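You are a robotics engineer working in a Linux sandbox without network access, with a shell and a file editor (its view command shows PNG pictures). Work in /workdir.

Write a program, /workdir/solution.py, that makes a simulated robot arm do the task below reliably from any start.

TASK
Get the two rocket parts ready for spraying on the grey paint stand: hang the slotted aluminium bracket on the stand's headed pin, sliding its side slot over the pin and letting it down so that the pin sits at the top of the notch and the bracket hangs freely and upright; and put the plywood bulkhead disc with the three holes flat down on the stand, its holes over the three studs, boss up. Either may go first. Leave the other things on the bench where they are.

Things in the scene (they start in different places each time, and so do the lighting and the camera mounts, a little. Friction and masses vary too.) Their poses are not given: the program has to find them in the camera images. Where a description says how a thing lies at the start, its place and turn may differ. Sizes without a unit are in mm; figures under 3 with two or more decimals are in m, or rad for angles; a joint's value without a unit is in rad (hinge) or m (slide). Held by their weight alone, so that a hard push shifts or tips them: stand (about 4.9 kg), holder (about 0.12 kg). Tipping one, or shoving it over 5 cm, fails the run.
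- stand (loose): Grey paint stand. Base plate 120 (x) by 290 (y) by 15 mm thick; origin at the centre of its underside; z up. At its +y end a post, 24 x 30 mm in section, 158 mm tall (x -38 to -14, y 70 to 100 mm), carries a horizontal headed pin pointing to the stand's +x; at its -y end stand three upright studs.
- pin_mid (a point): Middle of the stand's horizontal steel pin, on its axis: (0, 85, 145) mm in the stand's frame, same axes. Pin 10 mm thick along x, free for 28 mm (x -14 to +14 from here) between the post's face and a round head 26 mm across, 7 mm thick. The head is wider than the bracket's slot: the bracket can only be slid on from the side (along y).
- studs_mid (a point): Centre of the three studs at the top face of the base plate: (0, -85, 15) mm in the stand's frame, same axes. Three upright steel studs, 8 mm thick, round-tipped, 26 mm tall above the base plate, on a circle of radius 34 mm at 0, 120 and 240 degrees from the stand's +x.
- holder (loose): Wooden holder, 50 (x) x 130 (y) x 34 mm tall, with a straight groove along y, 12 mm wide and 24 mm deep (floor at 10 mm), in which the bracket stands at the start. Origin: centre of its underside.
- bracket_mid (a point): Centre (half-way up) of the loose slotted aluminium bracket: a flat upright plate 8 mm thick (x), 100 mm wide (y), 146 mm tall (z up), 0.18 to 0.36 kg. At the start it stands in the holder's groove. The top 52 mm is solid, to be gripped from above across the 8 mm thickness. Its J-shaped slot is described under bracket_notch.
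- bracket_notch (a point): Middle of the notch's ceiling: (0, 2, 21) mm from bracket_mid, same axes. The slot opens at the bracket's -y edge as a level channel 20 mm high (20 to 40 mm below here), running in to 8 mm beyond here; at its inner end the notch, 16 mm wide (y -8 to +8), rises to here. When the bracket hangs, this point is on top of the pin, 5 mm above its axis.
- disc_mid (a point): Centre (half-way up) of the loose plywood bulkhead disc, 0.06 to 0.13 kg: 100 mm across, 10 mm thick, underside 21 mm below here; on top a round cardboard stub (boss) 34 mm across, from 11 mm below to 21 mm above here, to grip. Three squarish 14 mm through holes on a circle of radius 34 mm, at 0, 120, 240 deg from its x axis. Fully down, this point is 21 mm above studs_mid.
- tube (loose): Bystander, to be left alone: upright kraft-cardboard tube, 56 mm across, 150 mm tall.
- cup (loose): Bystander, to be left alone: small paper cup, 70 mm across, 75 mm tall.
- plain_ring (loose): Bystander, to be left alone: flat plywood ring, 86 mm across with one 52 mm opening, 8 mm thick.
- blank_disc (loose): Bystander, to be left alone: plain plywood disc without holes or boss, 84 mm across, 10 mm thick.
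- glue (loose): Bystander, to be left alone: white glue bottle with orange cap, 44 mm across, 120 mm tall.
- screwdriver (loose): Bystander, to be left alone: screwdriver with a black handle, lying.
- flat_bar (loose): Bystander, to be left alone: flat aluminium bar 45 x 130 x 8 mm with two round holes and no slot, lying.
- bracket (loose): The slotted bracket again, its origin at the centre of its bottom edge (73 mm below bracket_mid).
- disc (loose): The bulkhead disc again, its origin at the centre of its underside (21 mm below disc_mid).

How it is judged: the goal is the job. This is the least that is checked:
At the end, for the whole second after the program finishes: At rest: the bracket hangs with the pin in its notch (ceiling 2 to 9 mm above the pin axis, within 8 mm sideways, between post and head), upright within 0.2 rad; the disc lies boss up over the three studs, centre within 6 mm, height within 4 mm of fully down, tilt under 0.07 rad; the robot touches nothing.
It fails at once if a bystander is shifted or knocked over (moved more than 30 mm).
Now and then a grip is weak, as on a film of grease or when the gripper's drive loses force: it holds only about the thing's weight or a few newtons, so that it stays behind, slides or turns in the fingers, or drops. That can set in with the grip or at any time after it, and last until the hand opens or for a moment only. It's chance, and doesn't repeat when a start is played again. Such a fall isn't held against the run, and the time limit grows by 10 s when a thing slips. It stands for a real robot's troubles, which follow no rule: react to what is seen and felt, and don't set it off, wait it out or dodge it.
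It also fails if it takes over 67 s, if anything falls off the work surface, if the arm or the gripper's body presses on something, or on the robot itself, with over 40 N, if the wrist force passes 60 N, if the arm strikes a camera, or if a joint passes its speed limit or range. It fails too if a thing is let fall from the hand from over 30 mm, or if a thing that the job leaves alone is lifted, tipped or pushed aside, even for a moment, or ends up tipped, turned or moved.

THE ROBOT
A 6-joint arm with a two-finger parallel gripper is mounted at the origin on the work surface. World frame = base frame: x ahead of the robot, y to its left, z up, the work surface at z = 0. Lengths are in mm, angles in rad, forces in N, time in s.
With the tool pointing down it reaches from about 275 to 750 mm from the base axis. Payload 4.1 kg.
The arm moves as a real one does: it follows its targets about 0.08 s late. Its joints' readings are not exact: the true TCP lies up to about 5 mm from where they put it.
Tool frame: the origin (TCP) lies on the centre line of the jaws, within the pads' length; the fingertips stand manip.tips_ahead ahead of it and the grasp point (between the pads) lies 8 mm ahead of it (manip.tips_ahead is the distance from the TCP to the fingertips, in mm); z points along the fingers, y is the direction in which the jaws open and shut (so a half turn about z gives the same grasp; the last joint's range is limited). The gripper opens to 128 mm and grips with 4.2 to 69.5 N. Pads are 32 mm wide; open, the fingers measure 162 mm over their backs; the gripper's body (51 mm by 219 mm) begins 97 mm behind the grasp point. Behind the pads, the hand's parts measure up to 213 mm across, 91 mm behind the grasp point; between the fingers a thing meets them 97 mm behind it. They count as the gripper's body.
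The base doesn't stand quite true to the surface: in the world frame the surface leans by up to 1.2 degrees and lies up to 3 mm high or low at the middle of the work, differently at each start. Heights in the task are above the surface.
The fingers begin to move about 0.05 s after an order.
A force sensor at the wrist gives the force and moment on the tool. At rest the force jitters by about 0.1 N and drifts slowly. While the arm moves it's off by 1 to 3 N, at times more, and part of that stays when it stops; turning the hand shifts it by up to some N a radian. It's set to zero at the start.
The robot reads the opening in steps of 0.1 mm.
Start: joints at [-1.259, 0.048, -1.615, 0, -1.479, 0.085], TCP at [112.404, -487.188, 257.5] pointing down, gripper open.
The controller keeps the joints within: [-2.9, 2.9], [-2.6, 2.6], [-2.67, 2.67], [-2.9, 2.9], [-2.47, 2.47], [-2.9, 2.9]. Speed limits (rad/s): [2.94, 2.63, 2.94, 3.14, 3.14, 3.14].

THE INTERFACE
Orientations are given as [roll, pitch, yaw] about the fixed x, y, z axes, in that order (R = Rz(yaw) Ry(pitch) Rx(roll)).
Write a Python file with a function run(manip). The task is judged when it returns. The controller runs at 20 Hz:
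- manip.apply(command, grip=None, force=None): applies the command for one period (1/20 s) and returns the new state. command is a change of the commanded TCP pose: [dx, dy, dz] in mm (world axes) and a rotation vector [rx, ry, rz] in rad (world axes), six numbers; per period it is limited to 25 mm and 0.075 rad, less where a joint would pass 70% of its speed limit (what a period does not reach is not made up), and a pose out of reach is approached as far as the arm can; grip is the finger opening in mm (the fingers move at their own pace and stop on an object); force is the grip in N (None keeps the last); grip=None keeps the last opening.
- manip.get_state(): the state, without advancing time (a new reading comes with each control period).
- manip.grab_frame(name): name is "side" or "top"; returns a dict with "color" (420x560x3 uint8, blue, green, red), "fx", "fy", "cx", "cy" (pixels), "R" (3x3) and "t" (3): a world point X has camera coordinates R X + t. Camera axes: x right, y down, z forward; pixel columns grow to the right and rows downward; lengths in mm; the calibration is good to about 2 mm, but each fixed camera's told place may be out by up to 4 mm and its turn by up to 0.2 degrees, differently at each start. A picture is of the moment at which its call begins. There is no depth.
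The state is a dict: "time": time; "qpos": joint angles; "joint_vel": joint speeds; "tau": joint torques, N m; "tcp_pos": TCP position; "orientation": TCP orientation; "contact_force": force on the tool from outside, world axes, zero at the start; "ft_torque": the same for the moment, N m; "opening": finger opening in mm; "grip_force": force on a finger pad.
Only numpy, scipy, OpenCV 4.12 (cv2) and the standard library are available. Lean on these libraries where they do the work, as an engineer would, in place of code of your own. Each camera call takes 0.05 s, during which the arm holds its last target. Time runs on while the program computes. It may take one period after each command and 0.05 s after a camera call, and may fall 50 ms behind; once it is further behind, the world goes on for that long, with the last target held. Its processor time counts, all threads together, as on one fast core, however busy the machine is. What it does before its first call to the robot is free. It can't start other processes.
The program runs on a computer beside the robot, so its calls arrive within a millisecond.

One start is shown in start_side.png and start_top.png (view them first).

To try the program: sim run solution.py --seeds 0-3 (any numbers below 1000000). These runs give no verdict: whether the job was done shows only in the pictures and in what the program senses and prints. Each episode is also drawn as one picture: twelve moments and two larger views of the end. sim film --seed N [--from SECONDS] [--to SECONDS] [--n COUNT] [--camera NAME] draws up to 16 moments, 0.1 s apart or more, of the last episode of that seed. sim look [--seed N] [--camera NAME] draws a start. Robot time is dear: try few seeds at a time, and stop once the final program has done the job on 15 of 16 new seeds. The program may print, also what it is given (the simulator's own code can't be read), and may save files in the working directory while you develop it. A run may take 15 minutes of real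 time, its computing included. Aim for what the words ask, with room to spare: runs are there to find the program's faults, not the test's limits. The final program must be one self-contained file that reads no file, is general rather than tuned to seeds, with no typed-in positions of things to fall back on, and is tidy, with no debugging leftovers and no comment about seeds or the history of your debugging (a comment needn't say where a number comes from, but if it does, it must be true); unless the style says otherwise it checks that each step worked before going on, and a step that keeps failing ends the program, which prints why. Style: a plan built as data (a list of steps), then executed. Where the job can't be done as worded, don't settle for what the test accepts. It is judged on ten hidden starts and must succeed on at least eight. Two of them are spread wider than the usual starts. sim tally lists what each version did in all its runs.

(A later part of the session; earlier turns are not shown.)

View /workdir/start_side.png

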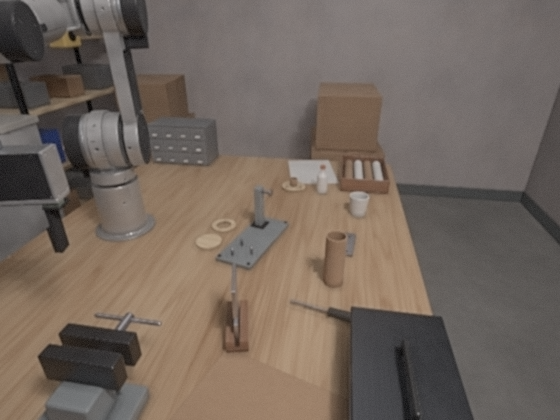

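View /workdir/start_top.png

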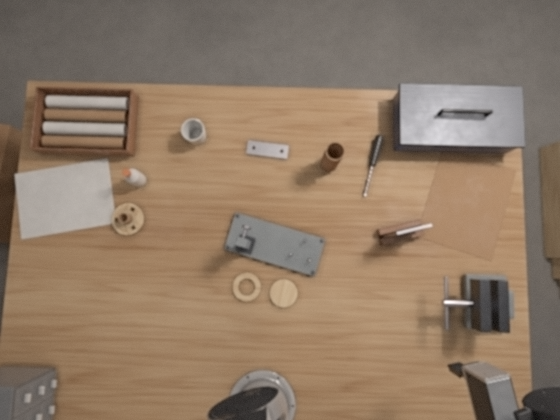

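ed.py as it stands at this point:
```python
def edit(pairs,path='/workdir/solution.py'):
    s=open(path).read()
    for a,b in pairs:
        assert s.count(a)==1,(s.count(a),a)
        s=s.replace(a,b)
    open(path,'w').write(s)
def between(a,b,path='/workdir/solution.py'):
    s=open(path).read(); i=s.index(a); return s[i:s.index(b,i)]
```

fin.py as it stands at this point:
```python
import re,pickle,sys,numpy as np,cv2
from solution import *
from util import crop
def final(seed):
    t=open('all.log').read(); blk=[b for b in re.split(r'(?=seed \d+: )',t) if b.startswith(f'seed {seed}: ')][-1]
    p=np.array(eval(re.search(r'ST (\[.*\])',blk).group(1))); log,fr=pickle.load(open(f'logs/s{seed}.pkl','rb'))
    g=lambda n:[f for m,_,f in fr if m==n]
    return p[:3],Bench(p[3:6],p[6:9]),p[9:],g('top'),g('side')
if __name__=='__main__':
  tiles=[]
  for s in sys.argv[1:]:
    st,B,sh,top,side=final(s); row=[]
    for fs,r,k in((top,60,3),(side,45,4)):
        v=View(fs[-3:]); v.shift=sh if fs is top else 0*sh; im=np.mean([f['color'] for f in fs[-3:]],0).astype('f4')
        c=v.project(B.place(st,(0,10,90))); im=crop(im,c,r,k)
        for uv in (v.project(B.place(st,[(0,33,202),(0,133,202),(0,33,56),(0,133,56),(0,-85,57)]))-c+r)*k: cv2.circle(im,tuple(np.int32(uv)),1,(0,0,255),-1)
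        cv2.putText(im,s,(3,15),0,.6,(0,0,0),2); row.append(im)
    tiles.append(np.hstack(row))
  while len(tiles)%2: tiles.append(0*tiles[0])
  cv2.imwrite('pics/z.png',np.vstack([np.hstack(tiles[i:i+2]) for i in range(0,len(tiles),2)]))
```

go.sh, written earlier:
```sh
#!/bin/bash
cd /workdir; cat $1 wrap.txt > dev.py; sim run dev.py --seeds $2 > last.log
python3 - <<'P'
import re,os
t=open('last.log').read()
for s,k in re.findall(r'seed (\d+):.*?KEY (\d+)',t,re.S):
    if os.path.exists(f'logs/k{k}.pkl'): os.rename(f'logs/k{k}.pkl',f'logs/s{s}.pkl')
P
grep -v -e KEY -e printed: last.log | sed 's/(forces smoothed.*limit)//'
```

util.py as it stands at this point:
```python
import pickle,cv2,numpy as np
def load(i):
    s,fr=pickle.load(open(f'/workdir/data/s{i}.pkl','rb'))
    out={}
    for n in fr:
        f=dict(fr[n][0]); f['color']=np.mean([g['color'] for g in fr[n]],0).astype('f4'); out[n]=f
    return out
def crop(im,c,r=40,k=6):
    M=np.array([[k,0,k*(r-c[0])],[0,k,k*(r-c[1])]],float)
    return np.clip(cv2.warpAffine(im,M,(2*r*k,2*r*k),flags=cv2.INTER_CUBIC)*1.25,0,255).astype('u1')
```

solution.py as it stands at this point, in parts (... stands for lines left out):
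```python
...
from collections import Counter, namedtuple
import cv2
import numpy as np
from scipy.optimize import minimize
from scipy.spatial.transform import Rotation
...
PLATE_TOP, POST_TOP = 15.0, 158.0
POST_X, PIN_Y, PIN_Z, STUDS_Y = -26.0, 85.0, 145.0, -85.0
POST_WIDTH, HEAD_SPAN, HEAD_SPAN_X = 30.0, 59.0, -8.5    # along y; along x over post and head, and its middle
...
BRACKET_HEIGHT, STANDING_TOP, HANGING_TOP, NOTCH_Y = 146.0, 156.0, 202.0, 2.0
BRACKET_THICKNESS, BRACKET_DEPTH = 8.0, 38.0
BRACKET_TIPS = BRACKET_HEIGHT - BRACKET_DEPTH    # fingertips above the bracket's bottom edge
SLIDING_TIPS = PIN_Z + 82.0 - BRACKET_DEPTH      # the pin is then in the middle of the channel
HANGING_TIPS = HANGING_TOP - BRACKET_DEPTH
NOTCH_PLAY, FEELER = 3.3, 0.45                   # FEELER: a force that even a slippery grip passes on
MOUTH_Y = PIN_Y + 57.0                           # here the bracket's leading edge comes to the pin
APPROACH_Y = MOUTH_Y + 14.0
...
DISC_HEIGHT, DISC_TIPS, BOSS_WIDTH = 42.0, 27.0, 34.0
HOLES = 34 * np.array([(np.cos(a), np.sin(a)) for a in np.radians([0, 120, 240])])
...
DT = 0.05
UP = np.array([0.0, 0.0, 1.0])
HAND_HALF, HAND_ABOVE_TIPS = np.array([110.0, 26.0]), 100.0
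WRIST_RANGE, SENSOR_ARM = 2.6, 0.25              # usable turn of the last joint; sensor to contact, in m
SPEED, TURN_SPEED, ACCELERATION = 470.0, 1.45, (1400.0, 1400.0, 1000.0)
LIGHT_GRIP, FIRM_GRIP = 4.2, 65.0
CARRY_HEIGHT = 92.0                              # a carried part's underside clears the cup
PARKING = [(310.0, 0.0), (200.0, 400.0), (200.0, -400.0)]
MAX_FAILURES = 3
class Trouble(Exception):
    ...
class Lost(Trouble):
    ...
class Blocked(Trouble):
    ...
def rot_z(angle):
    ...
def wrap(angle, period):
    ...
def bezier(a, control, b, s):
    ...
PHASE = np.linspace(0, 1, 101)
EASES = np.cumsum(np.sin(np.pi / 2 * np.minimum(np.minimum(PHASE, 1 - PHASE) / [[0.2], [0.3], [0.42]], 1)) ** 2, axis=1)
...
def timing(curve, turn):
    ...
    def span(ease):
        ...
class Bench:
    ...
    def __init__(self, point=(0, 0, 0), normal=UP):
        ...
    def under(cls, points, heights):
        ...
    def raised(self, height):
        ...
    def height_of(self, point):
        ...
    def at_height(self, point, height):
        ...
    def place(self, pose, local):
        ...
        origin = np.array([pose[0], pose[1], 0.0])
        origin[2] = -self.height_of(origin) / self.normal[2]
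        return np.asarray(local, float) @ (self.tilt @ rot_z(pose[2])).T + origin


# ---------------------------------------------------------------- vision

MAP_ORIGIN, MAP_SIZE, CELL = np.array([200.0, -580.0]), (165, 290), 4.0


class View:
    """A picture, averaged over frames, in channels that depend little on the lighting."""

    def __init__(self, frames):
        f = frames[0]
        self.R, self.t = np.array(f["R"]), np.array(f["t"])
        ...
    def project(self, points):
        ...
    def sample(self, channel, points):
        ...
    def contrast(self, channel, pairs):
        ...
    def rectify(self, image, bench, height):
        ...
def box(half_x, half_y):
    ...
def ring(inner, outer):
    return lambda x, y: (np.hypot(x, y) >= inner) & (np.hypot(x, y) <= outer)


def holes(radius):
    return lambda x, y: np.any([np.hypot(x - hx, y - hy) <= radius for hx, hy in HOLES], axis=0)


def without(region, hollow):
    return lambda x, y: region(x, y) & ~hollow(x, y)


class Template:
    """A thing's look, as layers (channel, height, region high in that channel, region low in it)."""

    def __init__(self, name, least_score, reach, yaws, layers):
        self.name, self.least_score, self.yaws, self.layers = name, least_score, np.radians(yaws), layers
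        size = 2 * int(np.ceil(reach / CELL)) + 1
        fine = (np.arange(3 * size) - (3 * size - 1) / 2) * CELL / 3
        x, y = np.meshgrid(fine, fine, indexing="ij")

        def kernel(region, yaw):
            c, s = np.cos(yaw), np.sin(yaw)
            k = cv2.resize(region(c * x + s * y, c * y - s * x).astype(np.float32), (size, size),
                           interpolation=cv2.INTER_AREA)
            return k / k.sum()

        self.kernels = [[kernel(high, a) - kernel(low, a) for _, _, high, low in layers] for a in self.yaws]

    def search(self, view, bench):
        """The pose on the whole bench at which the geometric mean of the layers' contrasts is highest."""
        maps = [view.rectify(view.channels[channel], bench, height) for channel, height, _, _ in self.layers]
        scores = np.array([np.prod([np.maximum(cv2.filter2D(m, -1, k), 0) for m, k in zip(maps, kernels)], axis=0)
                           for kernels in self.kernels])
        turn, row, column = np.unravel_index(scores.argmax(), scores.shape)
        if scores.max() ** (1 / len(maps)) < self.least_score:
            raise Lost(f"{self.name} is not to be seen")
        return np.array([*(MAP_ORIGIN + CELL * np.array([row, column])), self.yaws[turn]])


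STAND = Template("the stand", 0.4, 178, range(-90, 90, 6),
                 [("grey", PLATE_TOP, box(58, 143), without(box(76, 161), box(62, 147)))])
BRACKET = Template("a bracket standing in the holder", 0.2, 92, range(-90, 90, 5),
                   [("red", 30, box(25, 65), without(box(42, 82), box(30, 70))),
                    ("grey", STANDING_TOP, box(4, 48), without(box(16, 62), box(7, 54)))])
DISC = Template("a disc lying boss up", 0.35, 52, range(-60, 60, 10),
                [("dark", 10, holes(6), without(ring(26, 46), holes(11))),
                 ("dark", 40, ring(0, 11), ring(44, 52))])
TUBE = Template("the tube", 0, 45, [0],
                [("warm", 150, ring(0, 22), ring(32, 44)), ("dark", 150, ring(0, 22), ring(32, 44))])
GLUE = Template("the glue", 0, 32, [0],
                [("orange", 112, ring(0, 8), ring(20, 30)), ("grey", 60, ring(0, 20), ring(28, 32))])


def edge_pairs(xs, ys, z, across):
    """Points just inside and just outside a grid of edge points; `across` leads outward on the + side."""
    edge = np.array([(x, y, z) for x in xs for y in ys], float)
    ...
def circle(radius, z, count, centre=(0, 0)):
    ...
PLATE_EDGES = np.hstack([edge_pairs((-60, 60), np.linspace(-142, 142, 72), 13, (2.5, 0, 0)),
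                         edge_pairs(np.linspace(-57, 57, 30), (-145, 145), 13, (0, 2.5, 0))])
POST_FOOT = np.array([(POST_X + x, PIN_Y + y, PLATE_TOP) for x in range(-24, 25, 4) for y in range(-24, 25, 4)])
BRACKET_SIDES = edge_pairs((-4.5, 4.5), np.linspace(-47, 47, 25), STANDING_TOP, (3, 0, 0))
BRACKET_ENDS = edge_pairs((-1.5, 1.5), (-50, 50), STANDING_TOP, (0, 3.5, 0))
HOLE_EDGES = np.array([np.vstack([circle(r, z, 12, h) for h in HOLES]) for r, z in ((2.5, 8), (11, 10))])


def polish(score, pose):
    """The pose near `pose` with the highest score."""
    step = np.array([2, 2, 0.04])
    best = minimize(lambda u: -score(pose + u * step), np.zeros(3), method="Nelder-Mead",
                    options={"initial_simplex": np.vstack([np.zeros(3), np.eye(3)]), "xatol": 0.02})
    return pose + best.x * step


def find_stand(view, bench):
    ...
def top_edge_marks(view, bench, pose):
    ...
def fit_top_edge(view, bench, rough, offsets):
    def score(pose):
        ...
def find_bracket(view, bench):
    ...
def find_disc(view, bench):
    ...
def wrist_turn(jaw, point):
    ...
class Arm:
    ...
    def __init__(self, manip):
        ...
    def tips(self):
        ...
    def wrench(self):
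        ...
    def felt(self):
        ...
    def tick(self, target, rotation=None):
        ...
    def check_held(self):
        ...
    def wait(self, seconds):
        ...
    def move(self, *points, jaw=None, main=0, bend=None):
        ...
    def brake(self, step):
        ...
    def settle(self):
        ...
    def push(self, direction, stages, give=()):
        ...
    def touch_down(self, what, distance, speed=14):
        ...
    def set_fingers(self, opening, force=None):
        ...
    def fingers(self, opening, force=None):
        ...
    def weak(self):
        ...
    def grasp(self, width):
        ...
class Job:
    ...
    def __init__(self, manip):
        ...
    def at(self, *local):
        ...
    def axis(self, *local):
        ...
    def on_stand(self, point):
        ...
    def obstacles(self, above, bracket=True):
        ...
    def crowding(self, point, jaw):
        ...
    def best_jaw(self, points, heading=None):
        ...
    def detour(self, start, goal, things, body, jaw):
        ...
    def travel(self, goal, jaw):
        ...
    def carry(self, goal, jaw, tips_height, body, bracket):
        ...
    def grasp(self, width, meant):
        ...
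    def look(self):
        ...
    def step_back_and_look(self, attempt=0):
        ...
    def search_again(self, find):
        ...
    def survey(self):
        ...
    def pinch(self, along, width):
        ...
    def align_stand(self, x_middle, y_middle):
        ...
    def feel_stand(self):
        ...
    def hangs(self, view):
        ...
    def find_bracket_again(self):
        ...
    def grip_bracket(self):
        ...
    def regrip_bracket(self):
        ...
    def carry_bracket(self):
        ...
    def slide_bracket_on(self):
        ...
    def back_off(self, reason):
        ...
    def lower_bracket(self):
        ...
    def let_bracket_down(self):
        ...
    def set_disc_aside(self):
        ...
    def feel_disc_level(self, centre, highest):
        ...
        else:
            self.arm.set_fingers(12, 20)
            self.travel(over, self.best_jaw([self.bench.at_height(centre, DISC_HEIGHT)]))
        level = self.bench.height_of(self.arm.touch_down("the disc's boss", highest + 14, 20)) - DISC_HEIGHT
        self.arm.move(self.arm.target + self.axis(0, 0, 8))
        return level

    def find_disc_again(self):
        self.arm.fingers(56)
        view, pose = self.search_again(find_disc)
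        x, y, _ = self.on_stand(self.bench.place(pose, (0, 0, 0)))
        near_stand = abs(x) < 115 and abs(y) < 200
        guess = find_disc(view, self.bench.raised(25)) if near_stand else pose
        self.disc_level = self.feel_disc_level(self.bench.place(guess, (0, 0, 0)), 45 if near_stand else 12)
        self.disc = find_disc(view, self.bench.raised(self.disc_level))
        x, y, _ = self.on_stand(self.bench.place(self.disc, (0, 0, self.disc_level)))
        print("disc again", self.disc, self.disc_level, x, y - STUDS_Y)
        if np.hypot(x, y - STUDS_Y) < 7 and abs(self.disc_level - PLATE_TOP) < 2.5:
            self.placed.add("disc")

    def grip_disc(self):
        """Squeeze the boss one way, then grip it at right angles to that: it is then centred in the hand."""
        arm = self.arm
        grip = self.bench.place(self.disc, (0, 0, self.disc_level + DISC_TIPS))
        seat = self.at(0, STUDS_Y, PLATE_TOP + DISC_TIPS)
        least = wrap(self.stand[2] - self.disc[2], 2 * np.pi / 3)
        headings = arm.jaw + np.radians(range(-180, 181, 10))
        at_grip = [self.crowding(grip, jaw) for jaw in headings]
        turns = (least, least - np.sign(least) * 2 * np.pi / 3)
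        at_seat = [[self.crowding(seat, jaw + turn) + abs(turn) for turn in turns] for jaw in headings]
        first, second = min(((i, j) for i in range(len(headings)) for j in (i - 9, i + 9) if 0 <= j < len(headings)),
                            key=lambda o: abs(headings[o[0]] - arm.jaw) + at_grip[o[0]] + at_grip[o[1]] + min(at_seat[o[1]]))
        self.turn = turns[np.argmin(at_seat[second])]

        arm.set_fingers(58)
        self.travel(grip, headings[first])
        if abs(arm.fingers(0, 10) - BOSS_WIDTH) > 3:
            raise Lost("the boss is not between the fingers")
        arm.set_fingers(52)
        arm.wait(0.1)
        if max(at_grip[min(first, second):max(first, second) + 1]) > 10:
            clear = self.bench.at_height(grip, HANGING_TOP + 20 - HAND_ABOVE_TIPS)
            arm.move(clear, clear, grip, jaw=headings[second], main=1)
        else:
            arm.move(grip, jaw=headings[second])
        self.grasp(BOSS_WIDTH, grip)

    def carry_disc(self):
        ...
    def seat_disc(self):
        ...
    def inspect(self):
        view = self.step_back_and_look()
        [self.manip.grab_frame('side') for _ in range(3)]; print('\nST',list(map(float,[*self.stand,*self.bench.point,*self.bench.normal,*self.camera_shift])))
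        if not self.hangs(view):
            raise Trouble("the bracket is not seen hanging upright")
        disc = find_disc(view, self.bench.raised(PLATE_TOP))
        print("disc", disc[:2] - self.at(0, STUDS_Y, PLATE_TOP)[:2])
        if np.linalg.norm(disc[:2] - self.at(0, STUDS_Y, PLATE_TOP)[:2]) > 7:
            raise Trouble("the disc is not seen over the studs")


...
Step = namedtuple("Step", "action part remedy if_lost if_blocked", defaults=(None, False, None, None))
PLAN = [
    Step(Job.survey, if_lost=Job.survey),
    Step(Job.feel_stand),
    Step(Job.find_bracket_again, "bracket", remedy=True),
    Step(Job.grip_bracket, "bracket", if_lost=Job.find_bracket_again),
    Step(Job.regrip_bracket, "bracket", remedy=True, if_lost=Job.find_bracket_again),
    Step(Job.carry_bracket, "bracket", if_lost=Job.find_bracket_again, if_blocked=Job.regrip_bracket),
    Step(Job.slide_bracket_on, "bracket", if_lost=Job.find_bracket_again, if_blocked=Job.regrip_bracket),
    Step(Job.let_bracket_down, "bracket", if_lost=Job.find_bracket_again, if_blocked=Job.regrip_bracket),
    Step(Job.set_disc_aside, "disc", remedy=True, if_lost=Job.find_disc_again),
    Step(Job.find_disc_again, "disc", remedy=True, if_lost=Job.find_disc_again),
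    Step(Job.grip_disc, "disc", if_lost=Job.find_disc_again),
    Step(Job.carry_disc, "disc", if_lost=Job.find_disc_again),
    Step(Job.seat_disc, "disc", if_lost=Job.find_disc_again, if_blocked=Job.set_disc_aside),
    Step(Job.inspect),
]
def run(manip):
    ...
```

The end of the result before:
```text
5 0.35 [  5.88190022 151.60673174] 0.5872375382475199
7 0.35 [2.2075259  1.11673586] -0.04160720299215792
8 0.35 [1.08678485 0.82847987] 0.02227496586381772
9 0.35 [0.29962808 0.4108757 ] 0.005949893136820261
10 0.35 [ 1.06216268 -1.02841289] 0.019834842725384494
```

```bash
cd /workdir; python3 - <<'E'
from ed import *
edit([
('''            "metal":''','''            "wood": np.clip(2 - 2.5 * grey, 0, 1),
            "metal":'''),
("[[kernel(high, a) - kernel(low, a) for _, _, high, low in layers] for a in self.yaws]","[[kernel(high, a) - (kernel(low, a) if low else 0) for _, _, high, low in layers]\n                        for a in self.yaws]"),
("region low in it).","region low in it or None)."),
('''ring(0, 11), ring(44, 52))])''','''ring(0, 11), ring(44, 52)),
                 ("wood", 10, ring(22, 44), None)])'''),
])
E
cat > mg.py <<'E'
from fin import *
def two(T,v,B):
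    maps=[v.rectify(v.channels[c],B,h) for c,h,_,_ in T.layers]
    S=np.max([np.prod([np.maximum(cv2.filter2D(m,-1,k),0) for m,k in zip(maps,ks)],0) for ks in T.kernels],0)**(1/len(maps))
    i,j=np.unravel_index(S.argmax(),S.shape); a=S.max(); S[max(i-12,0):i+13,max(j-12,0):j+13]=0
    i2,j2=np.unravel_index(S.argmax(),S.shape)
    return '%.2f/%.2f(%d,%d)'%(a,S.max(),200+4*i2,-580+4*j2)
for s in (5,7,8,9,10):
    st,B,sh,top,side=final(s); v=View(top[-3:]); v.shift=sh
    print(s,two(DISC,v,B.raised(15)),two(DISC,v,B),two(BRACKET,v,B),find_disc(v,B.raised(15))[:2]-B.place(st,(0,-85,15))[:2])
for i in range(24):
    v=View(pickle.load(open(f'data/s{i}.pkl','rb'))[1]['top'][:3]); print(i,*[two(T,v,Bench()) for T in(STAND,BRACKET,DISC,TUBE,GLUE)])
E
python3 mg.py
```

```text
5 0.64/0.62(708,-428) 0.65/0.63(712,-432) 0.29/0.23(364,-544) [  -8.37378325 -394.7549104 ]
7 0.81/0.61(512,-304) 0.83/0.62(512,-392) 0.29/0.24(772,448) [2.2075259  1.11673586]
8 0.77/0.70(804,-224) 0.78/0.69(808,-224) 0.24/0.19(848,456) [1.08678485 0.82847987]
9 0.76/0.65(800,-224) 0.76/0.64(804,-224) 0.26/0.23(552,428) [0.29962808 0.4108757 ]
10 0.75/0.66(692,-432) 0.76/0.67(696,-440) 0.32/0.27(848,456) [ 1.06216268 -1.02841289]
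0 0.84/0.59(600,-44) 0.50/0.31(772,460) 0.76/0.64(752,-224) 0.53/0.24(740,392) 0.36/0.13(788,-372)
1 0.80/0.57(600,-52) 0.60/0.34(764,492) 0.73/0.67(716,-448) 0.47/0.23(732,400) 0.43/0.12(592,120)
2 0.80/0.60(856,-528) 0.50/0.31(776,464) 0.83/0.73(856,-228) 0.52/0.32(524,360) 0.34/0.15(792,-372)
3 0.77/0.56(628,-64) 0.53/0.24(768,460) 0.79/0.60(740,-248) 0.41/0.25(472,260) 0.33/0.17(788,-376)
4 0.82/0.57(596,-52) 0.54/0.26(304,-548) 0.82/0.68(796,-232) 0.48/0.21(736,424) 0.51/0.18(316,-540)
5 0.88/0.62(652,24) 0.56/0.31(560,240) 0.74/0.63(640,-404) 0.51/0.21(736,392) 0.52/0.18(320,-532)
6 0.70/0.52(672,-168) 0.37/0.20(676,300) 0.75/0.62(752,480) 0.29/0.19(732,392) 0.39/0.14(320,-544)
7 0.79/0.58(668,-44) 0.52/0.25(512,-288) 0.83/0.58(804,-272) 0.51/0.22(492,332) 0.38/0.15(524,-340)
8 0.79/0.55(484,40) 0.37/0.22(768,456) 0.81/0.72(808,-224) 0.55/0.25(376,-268) 0.37/0.09(716,504)
9 0.78/0.55(644,-44) 0.30/0.26(772,456) 0.82/0.67(832,-224) 0.47/0.20(824,392) 0.38/0.08(784,-372)
10 0.77/0.54(512,-4) 0.61/0.30(772,456) 0.79/0.69(700,-440) 0.53/0.18(824,392) 0.46/0.15(588,-248)
11 0.78/0.56(504,-96) 0.41/0.28(760,456) 0.87/0.63(680,-508) 0.46/0.23(452,-388) 0.47/0.12(340,436)
12 0.81/0.62(856,-532) 0.50/0.33(768,464) 0.78/0.68(704,-492) 0.54/0.24(724,404) 0.43/0.13(540,-216)
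13 0.74/0.56(856,-528) 0.46/0.29(856,460) 0.79/0.59(780,-232) 0.32/0.24(400,380) 0.36/0.18(788,-372)
14 0.81/0.58(584,-72) 0.61/0.31(456,172) 0.80/0.55(832,-248) 0.60/0.24(552,-344) 0.46/0.18(456,228)
15 0.73/0.54(644,56) 0.49/0.28(464,328) 0.79/0.58(680,-456) 0.30/0.18(476,-324) 0.49/0.16(476,380)
16 0.83/0.59(620,-64) 0.61/0.30(764,444) 0.81/0.71(688,-492) 0.52/0.24(728,388) 0.55/0.17(520,-248)
17 0.84/0.58(504,-44) 0.40/0.24(764,464) 0.78/0.64(756,-232) 0.28/0.15(816,460) 0.40/0.11(780,-368)
18 0.85/0.60(628,8) 0.61/0.35(768,452) 0.81/0.65(792,-228) 0.43/0.18(736,428) 0.51/0.18(816,44)
19 0.76/0.53(476,28) 0.50/0.27(476,288) 0.83/0.63(636,-424) 0.57/0.28(388,-360) 0.49/0.10(500,364)
20 0.85/0.61(684,-132) 0.57/0.30(764,456) 0.79/0.60(828,-260) 0.46/0.20(736,420) 0.43/0.15(768,-404)
21 0.74/0.53(488,-136) 0.40/0.22(856,464) 0.77/0.57(688,-464) 0.27/0.19(376,-580) 0.35/0.14(792,-368)
22 0.88/0.62(584,-92) 0.42/0.32(508,384) 0.82/0.58(832,-220) 0.48/0.19(820,480) 0.32/0.14(784,-376)
23 0.78/0.57(672,-40) 0.52/0.34(772,480) 0.82/0.62(780,-264) 0.51/0.21(468,256) 0.47/0.23(320,-544)
```

```bash
cd /workdir; python3 - <<'E'
from ed import *
edit([
(between("def box(","def without"),'''def box(half_x, half_y, centre=(0, 0)):
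    return lambda x, y: (abs(x - centre[0]) <= half_x) & (abs(y - centre[1]) <= half_y)


def ring(inner, outer, centre=(0, 0)):
    return lambda x, y: abs(np.hypot(x - centre[0], y - centre[1]) - (inner + outer) / 2) <= (outer - inner) / 2


'''),
(between('''                   [("red", 30''',"TUBE ="),'''                   [("red", 30, box(25, 65), box(8, 60, (x, 0))) for x in (-42, 42)]
                   + [("red", 30, box(25, 65), box(25, 8, (0, y))) for y in (-82, 82)]
                   + [("metal", STANDING_TOP, box(4, 48), without(box(14, 60), box(7, 54)))])
DISC = Template("a disc lying boss up", 0.2, 52, range(-60, 60, 10),
                [("dark", 10, ring(0, 6, hole), ring(9, 14, hole)) for hole in HOLES]
                + [("dark", 40, ring(0, 11), ring(42, 50)), ("wood", 10, ring(22, 44), None)])
'''),
("0.2, 92,","0.2, 96,"),
])
E
python3 mg.py | cut -c1-150
```

```text
5 0.42/0.38(648,-12) 0.39/0.39(600,240) 0.65/0.37(776,432) [-51.9789556  249.06873543]
7 0.65/0.39(612,-92) 0.68/0.41(840,492) 0.64/0.38(764,464) [2.2075259  1.11673586]
8 0.64/0.45(780,452) 0.65/0.44(784,460) 0.52/0.35(780,444) [1.08678485 0.82847987]
9 0.66/0.39(556,432) 0.67/0.39(560,436) 0.34/0.30(856,436) [0.29962808 0.4108757 ]
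10 0.58/0.36(844,444) 0.59/0.36(848,448) 0.45/0.40(768,464) [ 1.06216268 -1.02841289]
0 0.84/0.59(600,-44) 0.54/0.38(784,444) 0.66/0.35(752,-228) 0.53/0.24(740,392) 0.36/0.13(788,-372)
1 0.80/0.57(600,-52) 0.74/0.41(760,476) 0.61/0.37(840,456) 0.47/0.23(732,400) 0.43/0.12(592,120)
2 0.80/0.60(856,-528) 0.59/0.40(812,436) 0.69/0.39(856,452) 0.52/0.32(524,360) 0.34/0.15(792,-372)
3 0.77/0.56(628,-64) 0.59/0.39(768,460) 0.67/0.41(840,492) 0.41/0.25(472,260) 0.33/0.17(788,-376)
4 0.82/0.57(596,-52) 0.68/0.36(776,432) 0.71/0.38(792,-232) 0.48/0.21(736,424) 0.51/0.18(316,-540)
5 0.88/0.62(652,24) 0.63/0.38(776,432) 0.64/0.32(640,-404) 0.51/0.21(736,392) 0.52/0.18(320,-532)
6 0.70/0.52(672,-168) 0.38/0.37(780,436) 0.62/0.35(768,448) 0.29/0.19(732,392) 0.39/0.14(320,-544)
7 0.79/0.58(668,-44) 0.57/0.37(764,468) 0.72/0.41(840,492) 0.51/0.22(492,332) 0.38/0.15(524,-340)
8 0.79/0.55(484,40) 0.35/0.34(580,248) 0.63/0.40(784,456) 0.55/0.25(376,-268) 0.37/0.09(716,504)
9 0.78/0.55(644,-44) 0.41/0.36(812,424) 0.72/0.32(796,-240) 0.47/0.20(824,392) 0.38/0.08(784,-372)
10 0.77/0.54(512,-4) 0.71/0.40(768,464) 0.60/0.36(848,448) 0.53/0.18(824,392) 0.46/0.15(588,-248)
11 0.78/0.56(504,-96) 0.44/0.38(756,448) 0.76/0.43(824,512) 0.46/0.23(452,-388) 0.47/0.12(340,436)
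12 0.81/0.62(856,-532) 0.55/0.40(784,444) 0.67/0.40(844,-252) 0.54/0.24(724,404) 0.43/0.13(540,-216)
13 0.74/0.56(856,-528) 0.49/0.34(788,444) 0.59/0.34(840,492) 0.32/0.24(400,380) 0.36/0.18(788,-372)
14 0.81/0.58(584,-72) 0.72/0.40(764,468) 0.68/0.42(792,480) 0.60/0.24(552,-344) 0.46/0.18(456,228)
15 0.73/0.54(644,56) 0.58/0.37(764,472) 0.65/0.35(644,192) 0.30/0.18(476,-324) 0.49/0.16(476,380)
16 0.83/0.59(620,-64) 0.70/0.37(780,436) 0.73/0.35(292,-560) 0.52/0.24(728,388) 0.55/0.17(520,-248)
17 0.84/0.58(504,-44) 0.38/0.32(780,444) 0.67/0.31(844,484) 0.28/0.15(816,460) 0.40/0.11(780,-368)
18 0.85/0.60(628,8) 0.72/0.38(804,-220) 0.73/0.32(500,252) 0.43/0.18(736,428) 0.51/0.18(816,44)
19 0.76/0.53(476,28) 0.53/0.35(780,440) 0.67/0.36(840,-220) 0.57/0.28(388,-360) 0.49/0.10(500,364)
20 0.85/0.61(684,-132) 0.65/0.39(764,460) 0.67/0.32(816,-256) 0.46/0.20(736,420) 0.43/0.15(768,-404)
21 0.74/0.53(488,-136) 0.43/0.33(772,460) 0.67/0.45(856,480) 0.27/0.19(376,-580) 0.35/0.14(792,-368)
22 0.88/0.62(584,-92) 0.51/0.41(764,464) 0.74/0.40(840,484) 0.48/0.19(820,480) 0.32/0.14(784,-376)
23 0.78/0.57(672,-40) 0.54/0.43(768,468) 0.70/0.41(840,484) 0.51/0.21(468,256) 0.47/0.23(320,-544)
```

```bash
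cd /workdir; python3 - <<'E'
from ed import *
edit([
('''[("metal", STANDING_TOP, box(4, 48), without(box(14, 60), box(7, 54)))])''','''[(channel, STANDING_TOP, box(4, 48), without(box(16, 62), box(7, 54)))
                      for channel in ("metal", "grey")])'''),
("def __init__(self, name, least_score, reach, yaws, layers):","def __init__(self, name, least_score, radius, yaws, layers, where=IN_REACH):"),
("        size = 2 * int(np.ceil(reach / CELL)) + 1\n","        self.where = where\n        size = 2 * int(np.ceil(radius / CELL)) + 1\n"),
("for kernels in self.kernels])","for kernels in self.kernels]) * self.where"),
("(165, 290), 4.0\n","(165, 290), 4.0\nIN_REACH = np.linalg.norm(np.indices(MAP_SIZE).transpose(1, 2, 0) * CELL + MAP_ORIGIN, axis=2) < 800\n"),
('''("dark", 150, ring(0, 22), ring(32, 44))])''','''("dark", 150, ring(0, 22), ring(32, 44))], where=True)'''),
('''ring(28, 32))])''','''ring(28, 32))], where=True)'''),
("0.2, 96,","0.25, 96,"),("0.2, 52,","0.4, 52,"),
("\n\ndef polish","BOSS_EDGE = np.array([circle(r, DISC_HEIGHT - 2, 24) for r in (7, 16)])\nDISC_FACE = circle(42, 10, 36)\n\n\ndef polish"),
(between("    def find_disc_again","    def grip_disc"),'''    def over_studs(self, view):
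        """Whether the disc's face and the hollow of its boss are seen centred over the studs."""
        level, expected = self.bench.raised(PLATE_TOP), self.at(0, STUDS_Y, PLATE_TOP) * (1, 1, 0)

        def hollow(pose):
            return view.contrast("hole", level.place((pose[0], pose[1], 0), BOSS_EDGE)).mean()

        pose = polish(hollow, expected)
        face = view.sample("wood", level.place(pose, DISC_FACE)).mean()
        print("over", (pose - expected)[:2], hollow(pose), face)
        return np.linalg.norm((pose - expected)[:2]) < 6 and hollow(pose) > 0.15 and face > 0.6

    def find_disc_again(self):
        """Look for it; on or beside the stand or the holder, feel how high it lies."""
        self.arm.fingers(56)
        studs = self.at(0, STUDS_Y, 0)
        view, pose = self.search_again(
            lambda view, bench: np.r_[studs[:2], self.stand[2]] if self.over_studs(view) else find_disc(view, bench))
        centre = self.bench.place(pose, (0, 0, 0))
        x, y, _ = self.on_stand(centre)
        self.disc, self.disc_level = pose, 0.0
        if (abs(x) < 115 and abs(y) < 200) or np.linalg.norm(pose[:2] - self.bracket[:2]) < 115:
            self.disc_level = self.feel_disc_level(centre, 45)
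            if np.linalg.norm(centre - studs) < 12 and abs(self.disc_level - PLATE_TOP) < 2.5:
                self.placed.add("disc")
                return
            self.disc = find_disc(view, self.bench.raised(self.disc_level))
        print("disc again", self.disc, self.disc_level, x, y - STUDS_Y)

'''),
(between("        disc = find_disc(view, self.bench.raised(PLATE_TOP))","            raise Trouble(\"the disc is not seen"),"        if not self.over_studs(view):\n"),
])
E
sed -i 's/\*\*(1\/len(maps))/**(1\/len(maps))*T.where/; s/,find_disc(v,B.raised(15)).*/)/' mg.py; python3 mg.py | cut -c1-66; ./go.sh solution.py 10-11;  ./go.sh solution.py 4; ./go.sh solution.py 6
```

```text
5 0.42/0.38(648,-12) 0.39/0.39(600,240) 0.25/0.17(268,-536)
7 0.65/0.39(612,-92) 0.68/0.41(616,-92) 0.36/0.31(540,-404)
8 0.64/0.33(580,288) 0.65/0.33(580,292) 0.09/0.07(508,448)
9 0.66/0.39(556,432) 0.67/0.39(560,436) 0.20/0.15(616,376)
10 0.58/0.28(736,-280) 0.59/0.28(624,-400) 0.16/0.16(308,-548)
0 0.84/0.59(600,-44) 0.54/0.21(468,-320) 0.66/0.35(752,-228) 0.53/
1 0.80/0.57(600,-52) 0.70/0.22(552,-208) 0.61/0.34(656,-404) 0.47/
2 0.80/0.57(568,-44) 0.56/0.19(580,-284) 0.69/0.28(564,88) 0.52/0.
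3 0.77/0.56(628,-64) 0.57/0.19(312,-544) 0.67/0.31(576,52) 0.41/0.
4 0.82/0.57(596,-52) 0.64/0.22(320,-580) 0.71/0.34(588,80) 0.48/0.
5 0.88/0.62(652,24) 0.62/0.29(552,236) 0.64/0.32(640,-404) 0.51/0.
6 0.70/0.52(672,-168) 0.38/0.16(320,-552) 0.62/0.27(648,-40) 0.29/
7 0.79/0.58(668,-44) 0.57/0.26(532,-400) 0.72/0.30(644,84) 0.51/0.
8 0.79/0.55(484,40) 0.36/0.21(564,200) 0.63/0.24(656,-452) 0.55/0.
9 0.78/0.55(644,-44) 0.38/0.16(540,424) 0.72/0.32(564,416) 0.47/0.
10 0.77/0.54(512,-4) 0.69/0.17(640,360) 0.60/0.24(624,-396) 0.53/0
11 0.78/0.56(504,-96) 0.43/0.18(356,376) 0.76/0.32(364,488) 0.46/0
12 0.81/0.58(680,-68) 0.55/0.18(516,-168) 0.67/0.33(668,64) 0.54/0
13 0.74/0.55(592,96) 0.49/0.18(552,-356) 0.59/0.23(556,-368) 0.32/
14 0.81/0.58(584,-72) 0.69/0.22(452,172) 0.68/0.41(520,44) 0.60/0.
15 0.73/0.54(644,56) 0.55/0.18(456,332) 0.65/0.35(644,192) 0.30/0.
16 0.83/0.59(620,-64) 0.68/0.20(536,-320) 0.73/0.35(292,-560) 0.52
17 0.84/0.58(504,-44) 0.41/0.18(440,280) 0.67/0.31(756,-232) 0.28/
18 0.85/0.60(628,8) 0.67/0.26(784,152) 0.73/0.32(500,252) 0.43/0.1
19 0.76/0.53(476,28) 0.53/0.20(480,288) 0.67/0.35(300,-572) 0.57/0
20 0.85/0.61(684,-132) 0.64/0.18(476,252) 0.67/0.27(640,20) 0.46/0
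21 0.74/0.53(488,-136) 0.44/0.14(572,208) 0.67/0.32(488,24) 0.27/0
22 0.88/0.62(584,-92) 0.46/0.24(520,384) 0.74/0.28(512,408) 0.48/0
23 0.78/0.57(672,-40) 0.53/0.29(324,-580) 0.70/0.32(656,120) 0.51/
seed 10: ran (42.1 s, 1.4 s of it while the program computed)
  peaks : {'wrist_N': 32.82, 'joint_speed': 0.55}
    0.0 survey; 15.0 feel stand; 18.9 grip bracket; 22.1 carry bracket; slide True [ 0.373 -0.371  0.751]
    25.2 slide bracket on; hang True [ 0.272 -0.439  0.357] 2.6639829111030764
    27.7 let bracket down; 32.7 grip disc; 35.5 carry disc; seat True [ 0.368 -0.625 -0.32 ] 0.6173813977289986
    38.3 seat disc; 
    hangs [-2.636 -2.605  0.027] 0.61324733 [0.376 0.705]
    over [-1.196  0.346] 0.9241884 1.0000625
    40.5 inspect; The bracket hangs on the pin and the disc is down over the studs.
seed 11: ran (41.65 s, 1.25 s of it while the program computed)
  peaks : {'wrist_N': 30.65, 'joint_speed': 0.46}
    0.0 survey; 15.0 feel stand; 19.4 grip bracket; 21.7 carry bracket; slide True [ 0.047 -1.439  0.008]
    24.9 slide bracket on; hang True [ 0.104 -0.987  0.488] 0.841924006842324
    27.3 let bracket down; 32.8 grip disc; 35.3 carry disc; seat True [ 1.668 -0.073  0.797] 0.07194670959541297
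    37.9 seat disc; 
    hangs [-3.511  0.434  0.004] 0.5430548 [0.318 0.465]
    over [-1.382 -1.467] 1.231716 0.9988008
    40.0 inspect; The bracket hangs on the pin and the disc is down over the studs.
2 run
seed 4: ran (42.06 s, 1.41 s of it while the program computed)
  peaks : {'wrist_N': 23.39, 'joint_speed': 0.48}
    0.0 survey; 15.2 feel stand; 19.1 grip bracket; 22.2 carry bracket; slide True [0.347 0.695 0.703]
    25.2 slide bracket on; hang True [0.294 0.64  0.385] 2.698629530480837
    27.8 let bracket down; 32.8 grip disc; 35.5 carry disc; seat True [ 0.213 -0.6   -0.159] 0.6146467743636741
    38.2 seat disc; 
    hangs [-3.747 -3.604 -0.006] 0.51663834 [0.438 0.531]
    over [-4.927 -1.421] 0.9072628 1.0019984
    40.5 inspect; The bracket hangs on the pin and the disc is down over the studs.
1 run
seed 6: ran (42.06 s, 1.51 s of it while the program computed)
  peaks : {'wrist_N': 22.65, 'joint_speed': 0.55}
    0.0 survey; 15.2 feel stand; 19.5 grip bracket; 21.5 carry bracket; slide True [ 0.009 -3.838  0.138]
    24.9 slide bracket on; hang True [ 0.027 -3.463 -0.324] 1.8186685067838237
    27.5 let bracket down; 32.8 grip disc; 35.2 carry disc; seat True [ 0.047 -0.064  0.467] 0.02524452803000452
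    37.9 seat disc; 
    hangs [-4.119  0.171  0.01 ] 0.6337061 [0.4  0.59]
    over [-2.382 -0.359] 0.6433665 0.9999943
    40.5 inspect; The bracket hangs on the pin and the disc is down over the studs.
1 run
```

```bash
cd /workdir; cat > mv.py <<'E'
from fin import *
np.set_printoptions(precision=2,suppress=True)
BOLT=np.array([np.vstack([circle(r,16,12,(x,y)) for x in(-50,50) for y in(-135,135)]) for r in (1.5,8)])
for s in sys.argv[1:]:
    st,B,sh,top,side=final(s); o=[]
    for fs in (top[:3],top[-3:]):
        v=View(fs); v.shift=sh
        o.append((polish(lambda p:-v.contrast('light',B.place(p,BOLT)).mean(),st)-st)*(1,1,57.3))
    print(s,*o,sh,B.normal*57.3,B.height_of(np.array([550,0,0])).round(1))
E
python3 mv.py 4 6 10 11 5 7 8 9; python3 fin.py 4 6 10 11
```

View /workdir/pics/z.png

```text
4 [-0.06  0.19 -0.14] [-1.48  0.31  0.66] [-1.03  0.25  0.02] [ 1.05  0.29 57.29] 0.1
6 [ 1.64  0.04 -0.12] [-0.09  0.06  0.63] [-1.76  0.91  0.04] [ 1.12 -0.16 57.29] 0.7
10 [ 0.2  -0.07  0.  ] [ 0.03 -0.37 -0.09] [-1.92 -1.07  0.03] [ 1.1  -0.32 57.29] 1.3
11 [0.55 0.35 0.32] [ 0.37 -0.23  1.36] [ 0.77  0.37 -0.  ] [-0.14  0.4  57.3 ] 6.0
5 [ 1.08  0.31 -0.39] [ 1.66  0.41 -0.66] [ 1.21 -1.43 -0.03] [ 0.35 -0.91 57.29] 3.5
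7 [ 1.32 -0.27 -0.  ] [ 3.33 -0.76 -0.78] [ 1.66 -0.1   0.01] [-0.32 -0.88 57.29] 1.6
8 [0.49 0.62 0.05] [0.01 0.25 0.  ] [-1.26  0.18  0.02] [ 0.79  0.18 57.29] 3.5
9 [ 0.99  1.04 -0.04] [ 0.83  1.1  -0.03] [-5.82 -1.96  0.12] [ 1.03  0.52 57.29] 3.9
```

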